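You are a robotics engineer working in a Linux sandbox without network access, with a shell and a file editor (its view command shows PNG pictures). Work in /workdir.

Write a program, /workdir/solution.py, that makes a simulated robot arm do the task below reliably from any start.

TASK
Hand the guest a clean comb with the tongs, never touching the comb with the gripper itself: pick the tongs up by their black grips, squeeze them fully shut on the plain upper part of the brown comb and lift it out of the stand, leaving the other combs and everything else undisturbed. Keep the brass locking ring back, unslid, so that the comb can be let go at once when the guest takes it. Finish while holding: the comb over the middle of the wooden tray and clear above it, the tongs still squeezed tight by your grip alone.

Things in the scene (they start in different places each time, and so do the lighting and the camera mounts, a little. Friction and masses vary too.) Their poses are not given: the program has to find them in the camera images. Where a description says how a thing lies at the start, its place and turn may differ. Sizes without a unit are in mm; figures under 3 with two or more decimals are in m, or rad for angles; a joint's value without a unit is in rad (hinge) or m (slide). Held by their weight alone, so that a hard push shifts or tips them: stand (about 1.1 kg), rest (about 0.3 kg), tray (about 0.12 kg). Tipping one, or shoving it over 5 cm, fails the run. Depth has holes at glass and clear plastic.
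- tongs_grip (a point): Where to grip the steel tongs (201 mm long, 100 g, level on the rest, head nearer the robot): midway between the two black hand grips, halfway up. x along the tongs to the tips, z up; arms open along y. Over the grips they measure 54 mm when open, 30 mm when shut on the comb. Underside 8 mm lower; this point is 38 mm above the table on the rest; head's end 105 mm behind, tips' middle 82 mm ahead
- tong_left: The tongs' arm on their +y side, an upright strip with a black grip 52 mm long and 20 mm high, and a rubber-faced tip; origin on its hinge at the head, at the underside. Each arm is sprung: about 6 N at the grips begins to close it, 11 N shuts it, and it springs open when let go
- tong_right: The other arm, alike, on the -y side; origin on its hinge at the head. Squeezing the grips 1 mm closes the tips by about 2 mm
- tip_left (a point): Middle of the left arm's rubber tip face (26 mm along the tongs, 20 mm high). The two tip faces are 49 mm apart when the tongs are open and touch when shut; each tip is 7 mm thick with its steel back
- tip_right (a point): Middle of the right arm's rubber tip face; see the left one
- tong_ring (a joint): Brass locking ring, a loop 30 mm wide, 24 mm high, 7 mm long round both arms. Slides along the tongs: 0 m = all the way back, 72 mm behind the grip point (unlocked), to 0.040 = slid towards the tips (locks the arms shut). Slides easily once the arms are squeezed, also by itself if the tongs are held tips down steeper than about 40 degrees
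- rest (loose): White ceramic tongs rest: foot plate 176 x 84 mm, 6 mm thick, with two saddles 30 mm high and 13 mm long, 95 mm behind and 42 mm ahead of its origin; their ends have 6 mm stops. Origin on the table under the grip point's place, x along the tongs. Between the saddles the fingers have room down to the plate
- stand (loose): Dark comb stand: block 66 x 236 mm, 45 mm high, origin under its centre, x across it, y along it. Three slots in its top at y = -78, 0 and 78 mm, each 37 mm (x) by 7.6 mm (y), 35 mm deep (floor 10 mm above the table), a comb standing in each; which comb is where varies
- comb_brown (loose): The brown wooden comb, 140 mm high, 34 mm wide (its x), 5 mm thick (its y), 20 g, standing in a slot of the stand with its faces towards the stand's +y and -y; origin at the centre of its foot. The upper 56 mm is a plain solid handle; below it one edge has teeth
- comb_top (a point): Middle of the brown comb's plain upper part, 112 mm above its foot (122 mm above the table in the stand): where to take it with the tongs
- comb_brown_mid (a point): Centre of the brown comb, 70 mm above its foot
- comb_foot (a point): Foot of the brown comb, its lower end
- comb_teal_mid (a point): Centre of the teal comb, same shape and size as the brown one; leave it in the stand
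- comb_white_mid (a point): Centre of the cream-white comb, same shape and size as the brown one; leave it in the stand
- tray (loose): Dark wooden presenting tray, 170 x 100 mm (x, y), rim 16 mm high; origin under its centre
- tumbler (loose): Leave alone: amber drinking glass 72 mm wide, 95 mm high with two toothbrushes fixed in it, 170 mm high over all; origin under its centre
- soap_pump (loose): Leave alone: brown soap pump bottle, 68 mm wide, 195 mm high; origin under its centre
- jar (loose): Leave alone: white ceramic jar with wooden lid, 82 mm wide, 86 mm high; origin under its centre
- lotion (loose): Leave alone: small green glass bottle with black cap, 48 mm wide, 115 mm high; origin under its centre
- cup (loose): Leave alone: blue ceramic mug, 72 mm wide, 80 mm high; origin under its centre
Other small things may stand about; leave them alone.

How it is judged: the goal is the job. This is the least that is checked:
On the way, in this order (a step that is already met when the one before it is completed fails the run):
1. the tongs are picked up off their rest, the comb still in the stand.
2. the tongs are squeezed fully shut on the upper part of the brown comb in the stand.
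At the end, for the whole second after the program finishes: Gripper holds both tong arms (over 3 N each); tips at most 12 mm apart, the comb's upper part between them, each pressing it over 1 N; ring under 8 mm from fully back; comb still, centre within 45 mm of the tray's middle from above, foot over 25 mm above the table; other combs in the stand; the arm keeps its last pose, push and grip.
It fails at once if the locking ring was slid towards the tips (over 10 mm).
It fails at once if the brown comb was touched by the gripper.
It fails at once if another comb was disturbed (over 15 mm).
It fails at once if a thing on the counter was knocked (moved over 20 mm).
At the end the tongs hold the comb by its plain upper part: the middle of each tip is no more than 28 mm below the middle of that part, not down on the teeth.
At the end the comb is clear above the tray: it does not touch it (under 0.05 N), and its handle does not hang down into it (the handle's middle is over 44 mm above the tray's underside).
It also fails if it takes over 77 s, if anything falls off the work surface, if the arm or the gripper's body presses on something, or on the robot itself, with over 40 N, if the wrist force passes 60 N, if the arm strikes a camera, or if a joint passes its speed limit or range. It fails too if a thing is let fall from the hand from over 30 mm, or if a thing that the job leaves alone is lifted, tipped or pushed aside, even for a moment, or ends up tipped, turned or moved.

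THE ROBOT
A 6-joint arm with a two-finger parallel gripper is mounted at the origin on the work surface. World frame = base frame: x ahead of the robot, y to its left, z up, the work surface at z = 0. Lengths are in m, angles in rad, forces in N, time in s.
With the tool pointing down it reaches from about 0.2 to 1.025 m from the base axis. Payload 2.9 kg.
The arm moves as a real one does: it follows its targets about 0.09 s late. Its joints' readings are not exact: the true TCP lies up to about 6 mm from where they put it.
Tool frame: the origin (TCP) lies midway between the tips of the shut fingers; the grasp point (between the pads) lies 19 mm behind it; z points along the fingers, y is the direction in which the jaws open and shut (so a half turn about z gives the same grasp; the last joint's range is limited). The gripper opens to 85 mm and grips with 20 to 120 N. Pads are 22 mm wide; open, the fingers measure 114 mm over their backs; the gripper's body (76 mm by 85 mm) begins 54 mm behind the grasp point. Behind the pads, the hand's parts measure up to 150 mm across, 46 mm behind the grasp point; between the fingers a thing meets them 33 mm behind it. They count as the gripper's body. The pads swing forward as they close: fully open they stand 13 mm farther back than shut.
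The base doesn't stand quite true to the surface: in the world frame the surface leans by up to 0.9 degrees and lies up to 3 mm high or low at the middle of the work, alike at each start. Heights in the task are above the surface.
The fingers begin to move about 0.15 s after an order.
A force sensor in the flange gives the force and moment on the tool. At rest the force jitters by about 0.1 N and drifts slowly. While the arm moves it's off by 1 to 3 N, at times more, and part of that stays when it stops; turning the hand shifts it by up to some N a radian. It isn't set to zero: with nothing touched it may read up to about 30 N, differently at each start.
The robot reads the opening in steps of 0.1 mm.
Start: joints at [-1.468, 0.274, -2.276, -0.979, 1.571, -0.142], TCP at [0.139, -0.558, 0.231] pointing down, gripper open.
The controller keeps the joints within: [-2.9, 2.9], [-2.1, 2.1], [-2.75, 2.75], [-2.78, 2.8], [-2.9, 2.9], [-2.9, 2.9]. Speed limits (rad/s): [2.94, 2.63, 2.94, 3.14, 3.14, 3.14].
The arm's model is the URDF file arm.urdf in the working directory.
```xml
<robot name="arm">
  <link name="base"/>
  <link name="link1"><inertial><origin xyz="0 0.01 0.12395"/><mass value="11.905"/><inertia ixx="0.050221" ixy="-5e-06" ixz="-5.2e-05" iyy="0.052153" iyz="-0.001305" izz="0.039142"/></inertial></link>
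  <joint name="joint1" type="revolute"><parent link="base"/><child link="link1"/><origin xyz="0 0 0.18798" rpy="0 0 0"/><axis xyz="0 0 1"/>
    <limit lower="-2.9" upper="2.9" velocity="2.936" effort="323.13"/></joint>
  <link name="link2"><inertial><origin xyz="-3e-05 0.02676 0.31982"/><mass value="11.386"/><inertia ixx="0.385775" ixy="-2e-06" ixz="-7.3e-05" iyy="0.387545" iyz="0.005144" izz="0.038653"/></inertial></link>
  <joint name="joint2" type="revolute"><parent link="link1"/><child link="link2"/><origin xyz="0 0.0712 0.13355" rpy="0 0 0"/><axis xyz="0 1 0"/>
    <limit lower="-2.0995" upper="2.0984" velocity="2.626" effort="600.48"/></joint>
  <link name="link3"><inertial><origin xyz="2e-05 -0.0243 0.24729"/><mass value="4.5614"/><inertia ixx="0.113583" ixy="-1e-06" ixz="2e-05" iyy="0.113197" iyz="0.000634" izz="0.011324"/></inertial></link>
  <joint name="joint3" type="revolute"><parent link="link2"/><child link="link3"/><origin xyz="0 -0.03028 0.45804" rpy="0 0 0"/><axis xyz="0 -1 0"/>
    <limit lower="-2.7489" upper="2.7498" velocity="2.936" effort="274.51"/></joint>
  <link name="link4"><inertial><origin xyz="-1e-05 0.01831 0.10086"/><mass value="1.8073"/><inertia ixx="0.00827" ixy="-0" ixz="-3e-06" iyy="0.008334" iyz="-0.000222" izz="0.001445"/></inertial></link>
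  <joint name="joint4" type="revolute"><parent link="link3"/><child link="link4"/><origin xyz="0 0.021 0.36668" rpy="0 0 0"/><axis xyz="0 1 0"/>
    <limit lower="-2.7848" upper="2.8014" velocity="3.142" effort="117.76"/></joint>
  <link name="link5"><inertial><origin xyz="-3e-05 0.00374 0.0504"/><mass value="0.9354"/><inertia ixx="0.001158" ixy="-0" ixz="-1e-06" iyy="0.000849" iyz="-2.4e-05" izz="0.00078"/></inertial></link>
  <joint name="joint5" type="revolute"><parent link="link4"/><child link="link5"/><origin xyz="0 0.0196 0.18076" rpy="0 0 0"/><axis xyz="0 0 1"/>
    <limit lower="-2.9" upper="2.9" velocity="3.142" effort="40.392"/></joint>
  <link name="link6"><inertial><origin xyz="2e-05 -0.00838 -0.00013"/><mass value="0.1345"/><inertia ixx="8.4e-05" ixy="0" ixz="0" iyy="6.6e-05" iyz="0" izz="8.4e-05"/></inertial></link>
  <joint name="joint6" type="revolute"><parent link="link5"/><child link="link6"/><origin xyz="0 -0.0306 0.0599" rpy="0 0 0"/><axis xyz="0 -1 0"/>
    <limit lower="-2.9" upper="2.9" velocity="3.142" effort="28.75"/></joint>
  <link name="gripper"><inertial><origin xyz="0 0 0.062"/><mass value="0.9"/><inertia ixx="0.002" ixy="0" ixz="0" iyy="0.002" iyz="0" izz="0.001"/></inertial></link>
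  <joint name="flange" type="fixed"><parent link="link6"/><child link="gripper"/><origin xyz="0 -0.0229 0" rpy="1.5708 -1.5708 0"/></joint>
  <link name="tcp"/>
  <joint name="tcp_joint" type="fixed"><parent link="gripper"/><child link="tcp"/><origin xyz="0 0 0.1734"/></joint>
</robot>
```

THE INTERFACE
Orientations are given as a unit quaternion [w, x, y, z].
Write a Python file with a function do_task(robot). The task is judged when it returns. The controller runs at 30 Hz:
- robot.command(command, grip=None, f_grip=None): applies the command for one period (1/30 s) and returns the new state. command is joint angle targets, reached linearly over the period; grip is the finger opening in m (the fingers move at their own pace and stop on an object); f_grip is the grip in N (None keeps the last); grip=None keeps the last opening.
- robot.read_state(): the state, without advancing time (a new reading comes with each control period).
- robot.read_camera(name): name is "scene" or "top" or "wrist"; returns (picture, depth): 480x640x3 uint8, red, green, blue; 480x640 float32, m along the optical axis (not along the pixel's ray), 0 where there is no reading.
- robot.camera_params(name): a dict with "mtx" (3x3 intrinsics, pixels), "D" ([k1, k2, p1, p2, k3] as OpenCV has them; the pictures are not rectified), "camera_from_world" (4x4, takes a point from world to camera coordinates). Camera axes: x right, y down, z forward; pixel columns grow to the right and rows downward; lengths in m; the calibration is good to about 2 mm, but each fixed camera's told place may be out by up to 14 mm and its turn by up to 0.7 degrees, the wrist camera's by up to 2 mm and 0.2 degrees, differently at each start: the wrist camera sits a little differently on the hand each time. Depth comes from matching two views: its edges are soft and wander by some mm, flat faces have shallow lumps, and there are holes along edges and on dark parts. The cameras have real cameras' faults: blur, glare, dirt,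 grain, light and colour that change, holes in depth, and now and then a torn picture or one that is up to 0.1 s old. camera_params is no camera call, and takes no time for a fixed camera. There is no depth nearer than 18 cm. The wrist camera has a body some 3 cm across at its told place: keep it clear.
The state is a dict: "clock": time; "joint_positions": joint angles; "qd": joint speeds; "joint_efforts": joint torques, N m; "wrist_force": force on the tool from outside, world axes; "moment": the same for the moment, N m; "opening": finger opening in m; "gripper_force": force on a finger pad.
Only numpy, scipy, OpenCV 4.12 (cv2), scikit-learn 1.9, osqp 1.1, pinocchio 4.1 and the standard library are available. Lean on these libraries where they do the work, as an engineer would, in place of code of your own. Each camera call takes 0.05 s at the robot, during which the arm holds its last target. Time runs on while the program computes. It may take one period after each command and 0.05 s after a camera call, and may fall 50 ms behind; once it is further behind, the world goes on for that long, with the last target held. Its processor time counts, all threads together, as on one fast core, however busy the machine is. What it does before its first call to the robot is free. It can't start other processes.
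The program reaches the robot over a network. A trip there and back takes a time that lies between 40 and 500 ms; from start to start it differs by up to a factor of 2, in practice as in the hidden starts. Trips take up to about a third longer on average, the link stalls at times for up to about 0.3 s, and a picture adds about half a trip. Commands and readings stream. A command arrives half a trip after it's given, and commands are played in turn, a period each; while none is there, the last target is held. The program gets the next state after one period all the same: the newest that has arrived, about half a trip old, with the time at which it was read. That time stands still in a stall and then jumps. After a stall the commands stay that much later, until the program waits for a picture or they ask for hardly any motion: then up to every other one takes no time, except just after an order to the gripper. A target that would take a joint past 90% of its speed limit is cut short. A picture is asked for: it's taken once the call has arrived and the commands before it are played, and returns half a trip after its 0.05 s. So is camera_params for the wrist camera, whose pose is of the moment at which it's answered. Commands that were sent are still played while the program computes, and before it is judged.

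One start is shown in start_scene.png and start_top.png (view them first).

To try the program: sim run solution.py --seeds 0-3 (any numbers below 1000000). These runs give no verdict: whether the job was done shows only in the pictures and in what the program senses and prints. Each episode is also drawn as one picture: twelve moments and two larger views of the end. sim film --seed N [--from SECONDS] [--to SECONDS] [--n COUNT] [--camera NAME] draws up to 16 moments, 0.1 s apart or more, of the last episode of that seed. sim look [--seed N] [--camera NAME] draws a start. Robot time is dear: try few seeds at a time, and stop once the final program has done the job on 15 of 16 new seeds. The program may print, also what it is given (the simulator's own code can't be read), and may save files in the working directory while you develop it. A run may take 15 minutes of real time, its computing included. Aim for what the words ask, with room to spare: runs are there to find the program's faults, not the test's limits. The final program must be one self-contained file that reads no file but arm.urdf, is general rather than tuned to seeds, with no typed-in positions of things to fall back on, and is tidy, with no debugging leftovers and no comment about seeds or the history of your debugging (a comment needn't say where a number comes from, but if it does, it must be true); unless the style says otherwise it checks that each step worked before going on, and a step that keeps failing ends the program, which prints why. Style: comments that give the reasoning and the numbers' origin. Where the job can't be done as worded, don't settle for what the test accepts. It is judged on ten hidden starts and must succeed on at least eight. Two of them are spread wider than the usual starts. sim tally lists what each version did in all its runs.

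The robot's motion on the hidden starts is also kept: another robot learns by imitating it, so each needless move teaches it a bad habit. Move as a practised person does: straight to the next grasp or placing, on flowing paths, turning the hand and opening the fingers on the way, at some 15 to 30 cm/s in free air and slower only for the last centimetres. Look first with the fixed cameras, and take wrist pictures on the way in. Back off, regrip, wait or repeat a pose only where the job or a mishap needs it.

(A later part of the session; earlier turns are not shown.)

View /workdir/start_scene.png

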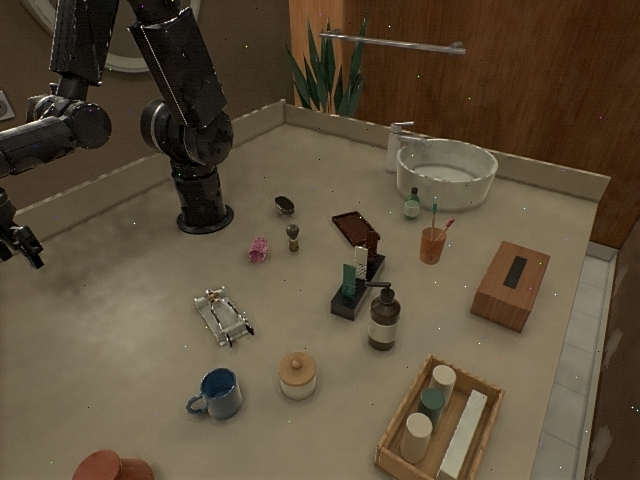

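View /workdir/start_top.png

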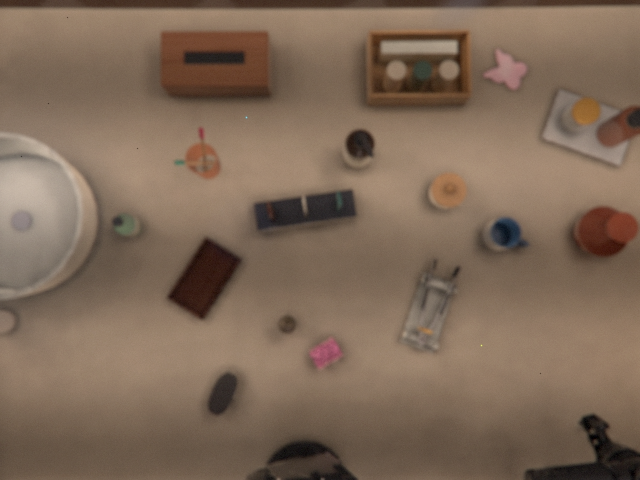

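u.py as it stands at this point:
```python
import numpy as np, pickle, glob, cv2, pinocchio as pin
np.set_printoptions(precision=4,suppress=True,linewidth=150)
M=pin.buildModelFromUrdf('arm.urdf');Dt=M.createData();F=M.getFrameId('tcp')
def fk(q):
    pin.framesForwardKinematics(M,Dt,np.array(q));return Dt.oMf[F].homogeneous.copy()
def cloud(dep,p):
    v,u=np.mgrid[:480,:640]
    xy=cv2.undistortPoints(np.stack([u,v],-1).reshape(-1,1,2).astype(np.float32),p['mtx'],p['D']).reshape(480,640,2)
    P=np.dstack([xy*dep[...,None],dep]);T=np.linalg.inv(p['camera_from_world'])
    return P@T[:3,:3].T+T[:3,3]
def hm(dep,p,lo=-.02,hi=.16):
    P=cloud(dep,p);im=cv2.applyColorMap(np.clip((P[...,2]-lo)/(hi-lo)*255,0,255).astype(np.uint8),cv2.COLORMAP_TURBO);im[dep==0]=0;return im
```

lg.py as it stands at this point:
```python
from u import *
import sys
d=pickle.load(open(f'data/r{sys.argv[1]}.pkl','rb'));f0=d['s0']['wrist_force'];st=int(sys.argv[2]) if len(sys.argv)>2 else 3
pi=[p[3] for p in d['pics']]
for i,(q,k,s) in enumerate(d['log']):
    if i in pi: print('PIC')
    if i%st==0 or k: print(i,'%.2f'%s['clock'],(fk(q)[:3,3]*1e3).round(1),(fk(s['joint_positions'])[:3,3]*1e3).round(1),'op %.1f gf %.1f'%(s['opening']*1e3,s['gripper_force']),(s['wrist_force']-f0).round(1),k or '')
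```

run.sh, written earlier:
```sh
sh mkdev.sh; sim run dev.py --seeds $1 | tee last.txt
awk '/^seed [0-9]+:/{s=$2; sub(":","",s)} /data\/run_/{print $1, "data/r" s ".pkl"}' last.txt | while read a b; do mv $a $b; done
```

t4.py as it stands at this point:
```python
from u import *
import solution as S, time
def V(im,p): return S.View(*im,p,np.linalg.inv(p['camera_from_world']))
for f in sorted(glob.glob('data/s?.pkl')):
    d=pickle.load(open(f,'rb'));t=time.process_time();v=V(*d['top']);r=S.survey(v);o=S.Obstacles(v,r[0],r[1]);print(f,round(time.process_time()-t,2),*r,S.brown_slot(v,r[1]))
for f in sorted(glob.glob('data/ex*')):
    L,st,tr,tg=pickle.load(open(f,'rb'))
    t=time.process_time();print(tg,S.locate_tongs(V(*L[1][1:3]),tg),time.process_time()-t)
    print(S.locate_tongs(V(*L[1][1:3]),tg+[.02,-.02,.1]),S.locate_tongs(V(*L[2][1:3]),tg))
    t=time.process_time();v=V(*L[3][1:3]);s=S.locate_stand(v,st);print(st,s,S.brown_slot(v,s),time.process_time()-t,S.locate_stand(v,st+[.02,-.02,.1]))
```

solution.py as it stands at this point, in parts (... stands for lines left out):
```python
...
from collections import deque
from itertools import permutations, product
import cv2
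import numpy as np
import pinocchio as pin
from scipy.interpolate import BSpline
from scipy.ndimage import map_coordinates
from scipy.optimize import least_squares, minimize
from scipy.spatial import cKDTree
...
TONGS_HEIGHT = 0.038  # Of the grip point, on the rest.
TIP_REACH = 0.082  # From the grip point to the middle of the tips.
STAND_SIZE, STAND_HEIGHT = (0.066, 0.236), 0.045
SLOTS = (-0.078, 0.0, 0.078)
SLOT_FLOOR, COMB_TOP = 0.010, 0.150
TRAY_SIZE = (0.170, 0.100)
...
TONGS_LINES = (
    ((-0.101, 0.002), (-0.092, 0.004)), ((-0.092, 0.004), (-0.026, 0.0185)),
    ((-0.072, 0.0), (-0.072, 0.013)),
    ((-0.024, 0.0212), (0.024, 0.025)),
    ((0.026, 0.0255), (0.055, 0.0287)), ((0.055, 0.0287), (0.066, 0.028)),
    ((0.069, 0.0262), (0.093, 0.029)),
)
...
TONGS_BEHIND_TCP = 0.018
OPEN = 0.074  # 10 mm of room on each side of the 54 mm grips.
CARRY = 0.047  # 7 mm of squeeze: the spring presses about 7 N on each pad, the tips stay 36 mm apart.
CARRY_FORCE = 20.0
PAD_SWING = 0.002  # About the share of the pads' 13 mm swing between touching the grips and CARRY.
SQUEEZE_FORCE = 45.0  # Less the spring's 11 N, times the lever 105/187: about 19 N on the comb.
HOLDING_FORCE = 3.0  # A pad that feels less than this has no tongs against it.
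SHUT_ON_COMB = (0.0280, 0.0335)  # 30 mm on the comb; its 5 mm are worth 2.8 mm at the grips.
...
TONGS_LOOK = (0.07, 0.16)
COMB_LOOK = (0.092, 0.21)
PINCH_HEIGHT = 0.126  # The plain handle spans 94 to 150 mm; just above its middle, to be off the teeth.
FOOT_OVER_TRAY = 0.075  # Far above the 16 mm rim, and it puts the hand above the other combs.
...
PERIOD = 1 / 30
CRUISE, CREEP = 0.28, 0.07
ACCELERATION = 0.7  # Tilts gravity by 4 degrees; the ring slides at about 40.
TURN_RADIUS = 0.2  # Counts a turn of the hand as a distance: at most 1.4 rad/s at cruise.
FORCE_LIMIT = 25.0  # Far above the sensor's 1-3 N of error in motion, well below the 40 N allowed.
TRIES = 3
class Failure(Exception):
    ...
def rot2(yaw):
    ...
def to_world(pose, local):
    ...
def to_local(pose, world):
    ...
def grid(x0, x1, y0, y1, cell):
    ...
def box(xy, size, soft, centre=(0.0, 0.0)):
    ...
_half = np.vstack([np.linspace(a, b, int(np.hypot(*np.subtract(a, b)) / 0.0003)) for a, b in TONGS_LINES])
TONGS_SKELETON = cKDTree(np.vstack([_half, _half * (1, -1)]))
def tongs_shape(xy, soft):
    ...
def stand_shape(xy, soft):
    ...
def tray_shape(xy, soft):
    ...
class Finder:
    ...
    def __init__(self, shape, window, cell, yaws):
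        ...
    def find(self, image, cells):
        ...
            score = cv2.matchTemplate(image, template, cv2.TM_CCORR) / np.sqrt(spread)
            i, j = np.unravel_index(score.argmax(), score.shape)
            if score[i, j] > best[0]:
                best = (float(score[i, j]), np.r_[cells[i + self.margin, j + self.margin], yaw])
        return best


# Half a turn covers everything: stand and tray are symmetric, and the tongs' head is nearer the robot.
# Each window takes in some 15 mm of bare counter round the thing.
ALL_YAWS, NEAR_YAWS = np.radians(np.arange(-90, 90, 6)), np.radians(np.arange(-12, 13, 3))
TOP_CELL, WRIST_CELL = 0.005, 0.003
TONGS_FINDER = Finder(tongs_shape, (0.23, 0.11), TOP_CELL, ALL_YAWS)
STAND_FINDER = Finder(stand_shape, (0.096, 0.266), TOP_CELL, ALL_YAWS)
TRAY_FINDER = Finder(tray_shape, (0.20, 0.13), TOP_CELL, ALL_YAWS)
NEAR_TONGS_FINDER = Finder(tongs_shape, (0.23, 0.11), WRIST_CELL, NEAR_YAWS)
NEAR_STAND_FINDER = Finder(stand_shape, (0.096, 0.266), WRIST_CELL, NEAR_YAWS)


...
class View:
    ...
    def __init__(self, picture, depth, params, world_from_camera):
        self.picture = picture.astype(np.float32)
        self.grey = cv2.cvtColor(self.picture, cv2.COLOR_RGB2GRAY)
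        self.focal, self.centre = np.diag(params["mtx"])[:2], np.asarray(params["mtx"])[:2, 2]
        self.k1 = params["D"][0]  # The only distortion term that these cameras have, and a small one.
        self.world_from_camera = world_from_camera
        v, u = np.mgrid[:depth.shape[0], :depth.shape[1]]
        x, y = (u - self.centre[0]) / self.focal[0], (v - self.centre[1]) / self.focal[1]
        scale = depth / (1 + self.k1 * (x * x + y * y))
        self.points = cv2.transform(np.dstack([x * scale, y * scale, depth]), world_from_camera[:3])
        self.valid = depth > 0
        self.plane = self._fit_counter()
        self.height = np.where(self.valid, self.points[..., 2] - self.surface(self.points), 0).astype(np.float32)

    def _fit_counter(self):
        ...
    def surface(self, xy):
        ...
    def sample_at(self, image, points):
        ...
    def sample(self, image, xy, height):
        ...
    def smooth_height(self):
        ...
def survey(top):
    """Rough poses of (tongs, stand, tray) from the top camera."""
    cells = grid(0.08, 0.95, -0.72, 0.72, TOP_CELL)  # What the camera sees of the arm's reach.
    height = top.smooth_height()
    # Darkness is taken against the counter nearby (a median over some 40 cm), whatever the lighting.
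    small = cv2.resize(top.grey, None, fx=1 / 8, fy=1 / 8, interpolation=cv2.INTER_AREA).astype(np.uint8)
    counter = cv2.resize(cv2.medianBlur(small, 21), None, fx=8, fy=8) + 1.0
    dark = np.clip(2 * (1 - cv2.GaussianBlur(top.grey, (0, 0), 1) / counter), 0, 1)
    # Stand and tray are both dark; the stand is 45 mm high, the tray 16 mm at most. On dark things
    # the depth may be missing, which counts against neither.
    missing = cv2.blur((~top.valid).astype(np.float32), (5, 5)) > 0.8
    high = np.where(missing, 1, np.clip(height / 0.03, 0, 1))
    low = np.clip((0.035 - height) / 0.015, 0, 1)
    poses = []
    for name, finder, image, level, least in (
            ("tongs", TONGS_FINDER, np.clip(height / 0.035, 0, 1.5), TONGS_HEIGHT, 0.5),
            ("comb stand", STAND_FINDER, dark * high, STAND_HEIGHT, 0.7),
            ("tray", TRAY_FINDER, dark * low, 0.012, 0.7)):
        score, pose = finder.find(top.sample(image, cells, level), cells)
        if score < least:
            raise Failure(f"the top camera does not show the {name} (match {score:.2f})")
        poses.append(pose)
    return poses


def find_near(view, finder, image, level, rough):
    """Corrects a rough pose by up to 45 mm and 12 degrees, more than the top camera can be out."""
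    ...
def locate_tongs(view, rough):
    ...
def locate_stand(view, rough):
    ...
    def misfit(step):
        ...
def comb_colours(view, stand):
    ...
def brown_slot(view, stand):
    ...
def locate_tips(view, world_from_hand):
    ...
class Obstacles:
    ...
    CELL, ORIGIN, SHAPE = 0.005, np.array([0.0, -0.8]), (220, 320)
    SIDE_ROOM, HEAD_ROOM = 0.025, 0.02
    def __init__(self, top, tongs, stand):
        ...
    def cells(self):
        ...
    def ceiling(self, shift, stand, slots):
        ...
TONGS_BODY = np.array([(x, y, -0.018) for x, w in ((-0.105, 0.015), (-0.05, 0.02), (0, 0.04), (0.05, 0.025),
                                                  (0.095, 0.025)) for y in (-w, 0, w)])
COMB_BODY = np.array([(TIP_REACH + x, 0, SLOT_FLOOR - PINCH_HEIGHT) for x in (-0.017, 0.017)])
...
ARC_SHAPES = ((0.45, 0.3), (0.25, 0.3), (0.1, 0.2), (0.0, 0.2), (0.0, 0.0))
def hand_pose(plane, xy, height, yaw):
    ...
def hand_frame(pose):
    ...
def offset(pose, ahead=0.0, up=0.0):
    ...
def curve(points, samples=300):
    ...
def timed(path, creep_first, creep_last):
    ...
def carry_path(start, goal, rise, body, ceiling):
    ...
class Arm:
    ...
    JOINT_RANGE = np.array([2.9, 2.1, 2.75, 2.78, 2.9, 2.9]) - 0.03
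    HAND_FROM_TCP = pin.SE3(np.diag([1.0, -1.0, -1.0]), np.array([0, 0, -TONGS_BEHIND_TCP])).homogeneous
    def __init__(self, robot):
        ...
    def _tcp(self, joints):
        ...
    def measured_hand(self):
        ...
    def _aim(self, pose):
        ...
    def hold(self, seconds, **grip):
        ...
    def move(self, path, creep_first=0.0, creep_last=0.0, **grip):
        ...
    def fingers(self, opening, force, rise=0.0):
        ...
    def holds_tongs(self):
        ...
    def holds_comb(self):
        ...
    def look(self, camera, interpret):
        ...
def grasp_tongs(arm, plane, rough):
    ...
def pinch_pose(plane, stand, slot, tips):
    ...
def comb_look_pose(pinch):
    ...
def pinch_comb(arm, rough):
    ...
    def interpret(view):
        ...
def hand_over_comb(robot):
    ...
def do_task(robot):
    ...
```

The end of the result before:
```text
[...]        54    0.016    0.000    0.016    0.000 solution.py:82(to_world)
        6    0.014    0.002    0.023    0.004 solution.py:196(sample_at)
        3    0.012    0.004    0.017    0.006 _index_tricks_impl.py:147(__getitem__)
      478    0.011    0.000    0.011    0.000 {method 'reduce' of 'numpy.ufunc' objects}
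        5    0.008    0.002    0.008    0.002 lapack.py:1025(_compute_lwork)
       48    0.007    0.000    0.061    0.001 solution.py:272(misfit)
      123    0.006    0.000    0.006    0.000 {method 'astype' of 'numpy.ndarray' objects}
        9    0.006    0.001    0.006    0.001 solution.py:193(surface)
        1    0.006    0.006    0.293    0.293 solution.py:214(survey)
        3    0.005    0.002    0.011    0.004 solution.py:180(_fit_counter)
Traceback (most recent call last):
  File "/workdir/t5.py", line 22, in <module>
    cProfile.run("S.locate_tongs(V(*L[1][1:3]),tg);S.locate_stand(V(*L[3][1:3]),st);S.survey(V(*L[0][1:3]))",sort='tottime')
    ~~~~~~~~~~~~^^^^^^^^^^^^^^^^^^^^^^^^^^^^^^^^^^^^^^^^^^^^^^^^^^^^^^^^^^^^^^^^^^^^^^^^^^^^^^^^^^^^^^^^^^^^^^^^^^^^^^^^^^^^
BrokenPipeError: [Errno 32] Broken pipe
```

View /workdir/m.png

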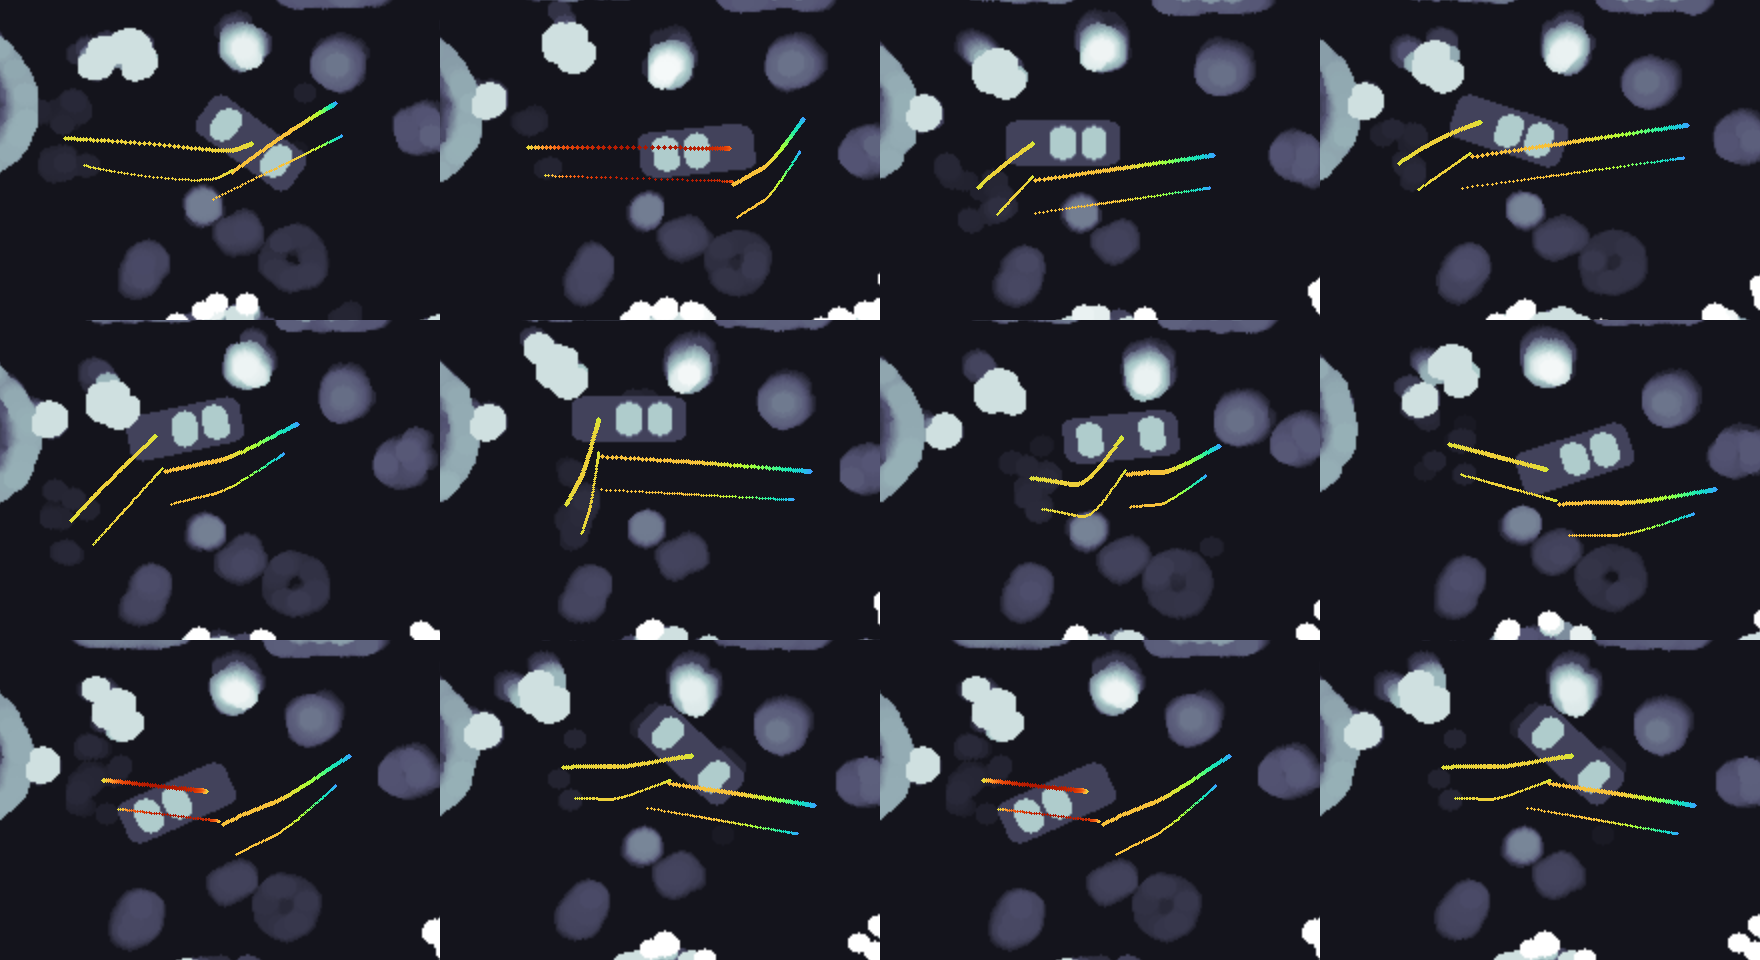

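```bash
cd /workdir; python3 - <<'E'
s=open('solution.py').read()
def rep(a,b):
    global s
    assert s.count(a)==1,a
    s=s.replace(a,b)
rep('''# Half a turn covers everything: stand and tray are symmetric, and the tongs' head is nearer the robot.
''','''# Half a turn covers the symmetric stand and tray. The tongs' head is nearer the robot, so they point
# anywhere but back at it.
''')
rep('''ALL_YAWS, NEAR_YAWS = np.radians(np.arange(-90, 90, 6)), np.radians(np.arange(-12, 13, 3))
''','''HALF_TURN, NEAR_YAWS = np.radians(np.arange(-90, 90, 6)), np.radians(np.arange(-12, 13, 3))
''')
rep("(0.23, 0.11), TOP_CELL, ALL_YAWS)","(0.23, 0.11), TOP_CELL, np.radians(np.arange(-120, 121, 6)))")
s=s.replace("ALL_YAWS","HALF_TURN")
rep('''        poses.append(pose)
    return poses
''','''        poses.append(pose)
    tongs, stand, tray = poses
    if stand[:2] @ rot2(stand[2])[:, 0] < 0:  # The tongs go in along the stand's x, from the robot's side.
        stand[2] -= np.copysign(np.pi, stand[2])
    return tongs, stand, tray
''')
rep('''        v, u = np.mgrid[:depth.shape[0], :depth.shape[1]]
        x, y = (u - self.centre[0]) / self.focal[0], (v - self.centre[1]) / self.focal[1]
        scale = depth / (1 + self.k1 * (x * x + y * y))
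        self.points = cv2.transform(np.dstack([x * scale, y * scale, depth]), world_from_camera[:3])
''','''        v, u = np.ogrid[:depth.shape[0], :depth.shape[1]]
        x, y = (u - self.centre[0]) / self.focal[0], (v - self.centre[1]) / self.focal[1]
        scale = depth / (1 + self.k1 * (x * x + y * y))
        self.points = cv2.transform(np.stack([x * scale, y * scale, depth], -1, dtype=np.float32),
                                    world_from_camera[:3])
''')
open('solution.py','w').write(s)
E
cat > t6.py <<'E'
from u import *
import solution as S
orig=S.Finder.find
def find(self,image,cells):
    b=orig(self,image,cells);im=image.copy();im[S.box(S.to_local(b[1],cells),(.23,.13) if self is not S.STAND_FINDER else (.1,.27),1e-6)>0]=0
    c=orig(self,im,cells);print('%.2f/%.2f'%(b[0],c[0]),c[1].round(2),end='  ');return b
S.Finder.find=find
for f in sorted(glob.glob('data/s?.pkl')):
    im,p=pickle.load(open(f,'rb'))['top'];S.survey(S.View(*im,p,np.linalg.inv(p['camera_from_world'])));print()
for f in sorted(glob.glob('data/r*.pkl')):
    d=pickle.load(open(f,'rb'));im=d['pics'][0][1];p=d['par']['top'];S.survey(S.View(*im,p,np.linalg.inv(p['camera_from_world'])));print(f)
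E
python3 t6.py; sh run.sh 0-3
```

```text
0.76/0.45 [ 0.52 -0.11 -2.09]  0.93/0.45 [0.76 0.25 0.21]  0.90/0.57 [ 0.76  0.27 -1.15]  
0.75/0.49 [ 0.52 -0.07  1.68]  0.97/0.44 [0.24 0.16 1.05]  0.94/0.48 [ 0.41  0.6  -1.26]  
0.77/0.48 [0.54 0.12 1.57]  0.91/0.46 [ 0.44  0.31 -0.73]  0.95/0.46 [ 0.48 -0.5   1.05]  
0.76/0.47 [ 0.57  0.06 -1.99]  0.93/0.46 [0.23 0.18 0.94]  0.94/0.56 [0.76 0.47 0.31]  
0.75/0.47 [0.63 0.11 1.78]  0.93/0.45 [0.39 0.39 1.47]  0.94/0.50 [ 0.56 -0.44  0.21]  
0.76/0.47 [ 0.65  0.05 -1.57]  0.92/0.45 [0.43 0.21 1.47]  0.93/0.47 [ 0.56  0.47 -0.31]  
0.76/0.48 [ 0.61 -0.07 -1.47]  0.98/0.50 [0.49 0.16 1.36]  0.93/0.46 [0.64 0.44 0.1 ]  
0.78/0.47 [ 0.56 -0.11 -1.36]  0.94/0.45 [0.24 0.19 1.15]  0.95/0.47 [ 0.76 -0.    1.36]  
0.75/0.47 [0.48 0.14 2.09]  0.92/0.50 [0.54 0.32 1.36]  0.91/0.63 [0.78 0.53 0.73]  
0.75/0.46 [ 0.63 -0.06  0.94]  0.93/0.46 [0.26 0.17 1.05]  0.92/0.45 [ 0.59  0.46 -0.31]  
0.74/0.48 [ 0.61 -0.09 -1.47]  0.98/0.46 [ 0.49  0.18 -1.36]  0.93/0.46 [ 0.32 -0.52 -1.57]  data/r8.pkl
seed 0: ran (15.2 s, 0.57 s of it while the program computed)
  peaks (forces smoothed over 0.04 s; joint_speed as a share of its limit): {'wrist_N': 8.47, 'joint_speed': 0.32}
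  printed:
    DBG tips 0.7278478145599365 [0.0825 0.0015] 0.036000000000000004 stand [ 0.60126826 -0.07451807 -0.65117863] [8.59503477e-05 1.33733492e-04 8.18596580e-02] 1 (1, np.float64(1.0341453552246094))
    Holding the brown comb over the tray.
    data/run_8589163_57.pkl
seed 1: ran (10.76 s, 0.42 s of it while the program computed)
  peaks (forces smoothed over 0.04 s; joint_speed as a share of its limit): {'wrist_N': 11.5, 'joint_speed': 0.27}
  printed:
    Stopped: the arm cannot reach [ 0.402 -0.108  0.21 ].
    data/run_8579617_957.pkl
seed 2: ran (9.96 s, 0.52 s of it while the program computed)
  peaks (forces smoothed over 0.04 s; joint_speed as a share of its limit): {'wrist_N': 8.85, 'joint_speed': 0.32}
  printed:
    Stopped: the arm cannot reach [ 0.413 -0.036  0.21 ].
    data/run_8578416_145.pkl
seed 3: ran (9.5 s, 0.36 s of it while the program computed)
  peaks (forces smoothed over 0.04 s; joint_speed as a share of its limit): {'wrist_N': 15.49, 'joint_speed': 0.31}
  printed:
    Stopped: the arm cannot reach [ 0.364 -0.196  0.21 ].
    data/run_8574303_755.pkl
seed 0 drawn, picture: /workdir/pics/film_17_0.png
seed 1 drawn, picture: /workdir/pics/film_17_1.png
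seed 2 drawn, picture: /workdir/pics/film_17_2.png
seed 3 drawn, picture: /workdir/pics/film_17_3.png
4 run
```

```bash
cd /workdir; for s in 0 1 2 3 8; do python3 -c "
from u import *
d=pickle.load(open('data/r$s.pkl','rb'));Q=np.array([l[0] for l in d['log']]);print(Q.min(0),Q.max(0),Q[-1])"; done; python3 lg.py 3 2 | sed -n '50,80p'
```

```text
[-1.4681  0.2215 -2.6261 -1.7772  1.5672 -0.3691] [ 0.2527  0.8964 -2.2764 -0.9787  1.5803  0.6484] [ 0.2527  0.3906 -2.4258 -1.2504  1.5672 -0.1532]
[-1.468   0.1713 -2.7111 -1.511   1.5708 -0.6458] [-0.4722  0.8794 -2.1965 -0.9787  1.5754 -0.1424] [-0.4722  0.1713 -2.7111 -1.3135  1.5718 -0.6458]
[-1.468   0.1685 -2.7157 -1.5174  1.5708 -0.9254] [-0.2987  0.8823 -2.1979 -0.9786  1.5734  0.1569] [-0.2987  0.1685 -2.7157 -1.3151  1.5708  0.1569]
[-1.468   0.1674 -2.7155 -1.5296  1.5708 -0.766 ] [-0.697   0.8782 -2.2171 -0.9786  1.5764 -0.1426] [-0.697   0.1674 -2.7155 -1.3129  1.5717 -0.766 ]
[-1.468  -0.0471 -2.6906 -1.6766  1.5649 -0.4361] [ 0.1764  0.8872 -2.2765 -0.8147  1.5727 -0.1424] [ 0.1764  0.323  -2.654  -1.4115  1.5649 -0.1843]
94 4.30 [ 516.8 -336.4   57.1] [ 490.1 -340.7  104.2] op 73.9 gf 0.0 [-1.3 -0.1  0.5] 
96 4.33 [ 516.9 -336.4   47.7] [ 494.3 -340.3   99.3] op 73.9 gf 0.0 [-1.5 -0.6 -1.2] 
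98 4.44 [ 517.  -336.4   38.8] [ 510.2 -338.2   76.8] op 73.9 gf 0.0 [-2.   0.3 -0.1] 
100 4.49 [ 517.  -336.4   32.1] [ 514.3 -337.7   68.9] op 73.9 gf 0.0 [-1.7  0.8 -0.5] 
102 4.58 [ 517.  -336.4   27.2] [ 517.3 -337.4   58.1] op 73.9 gf 0.0 [-1.9  0.6  0.2] 
104 4.65 [ 517.1 -336.4   23.9] [ 517.3 -337.3   48.8] op 73.9 gf 0.0 [-2.1  0.4  0.2] 
106 4.71 [ 517.1 -336.4   22.3] [ 516.8 -336.9   41. ] op 73.9 gf 0.0 [-1.5  0.6 -0.3] 
108 4.73 [ 517.1 -336.4   22. ] [ 516.7 -336.8   37.7] op 73.9 gf 0.0 [-1.8  0.5 -1. ] 
109 4.77 [ 517.1 -336.4   22. ] [ 516.3 -336.5   33.4] op 73.9 gf 0.0 [-3.   0.3 -1.2] {'grip': 0.047, 'f_grip': 20.0}
110 4.80 [ 517.1 -336.4   22. ] [ 516.  -336.2   29.9] op 73.9 gf 0.0 [-2.2  0.6 -2.2] 
112 4.90 [ 517.1 -336.4   22. ] [ 516.4 -336.    23.9] op 73.9 gf 0.0 [-2.6  0.5 -0.9] 
114 4.97 [ 517.1 -336.4   22.2] [ 516.8 -336.2   21.8] op 73.9 gf 0.0 [-2.6  0.3 -0.8] 
116 5.03 [ 517.1 -336.4   23.1] [ 516.9 -336.3   21.3] op 73.9 gf 0.0 [-2.   0.1 -1. ] 
118 5.10 [ 517.1 -336.4   24. ] [ 517.1 -336.3   21.5] op 73.9 gf 0.0 [-1.8 -0.2 -0.2] 
120 5.18 [ 517.1 -336.4   24. ] [ 517.1 -336.3   21.5] op 70.5 gf 0.0 [-1.9  0.1 -0.8] 
122 5.25 [ 517.1 -336.4   24. ] [ 517.2 -336.3   21.5] op 61.2 gf 0.0 [-2.   0.2 -0.5] 
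124 5.31 [ 517.1 -336.4   24. ] [ 517.2 -336.3   21.6] op 52.5 gf 7.3 [-1.2  0.7 15.8] 
126 5.38 [ 517.1 -336.4   24. ] [ 517.3 -336.3   21.6] op 47.2 gf 7.8 [-1.  -0.5 14.3] 
128 5.43 [ 517.1 -336.4   24. ] [ 517.3 -336.3   21.6] op 47.2 gf 7.9 [-1.4 -0.5 15.1] 
130 5.50 [ 517.1 -336.4   24. ] [ 517.3 -336.3   21.6] op 47.2 gf 8.0 [-1.4 -0.4 14.9] 
132 5.58 [ 517.1 -336.4   24.5] [ 517.3 -336.3   21.6] op 47.2 gf 8.0 [-1.4 -0.4 15. ] 
134 5.62 [ 517.  -336.4   26.4] [ 517.3 -336.3   21.6] op 47.2 gf 8.0 [-1.3 -0.4 14.9] 
136 5.68 [ 517.  -336.4   30.6] [ 517.3 -336.3   21.6] op 47.2 gf 8.0 [-1.3 -0.4 15. ] 
138 5.77 [ 517.  -336.4   37.4] [ 517.3 -336.3   21.5] op 47.2 gf 8.0 [-1.4 -0.2 15.2] 
140 5.83 [ 516.9 -336.4   45.3] [ 517.3 -336.3   21.7] op 47.2 gf 6.9 [-1.4  0.3  6.8] 
142 5.89 [ 516.1 -335.9   53.2] [ 517.5 -336.5   22.6] op 47.1 gf 6.3 [-2.5  0.8 -2.1] 
144 5.97 [ 512.5 -333.5   61. ] [ 517.7 -336.7   26.3] op 47.1 gf 6.3 [-1.8  0.8 -2.8] 
146 6.03 [ 506.6 -329.6   70.4] [ 518.2 -337.1   31.4] op 47.1 gf 6.3 [-2.7 -0.  -2.9] 
148 6.09 [ 498.6 -324.2   81.6] [ 518.7 -337.4   40.7] op 47.1 gf 6.3 [-2.3 -0.1 -1.9] 
150 6.17 [ 488.8 -317.6   94.1] [ 518.8 -337.6   51.9] op 47.1 gf 6.3 [-1.9 -0.9 -1.1] 
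152 6.23 [ 478.  -310.4  107.1] [ 517.3 -336.3   61.2] op 47.1 gf 6.3 [-2.6 -0.6 -1. ]
```

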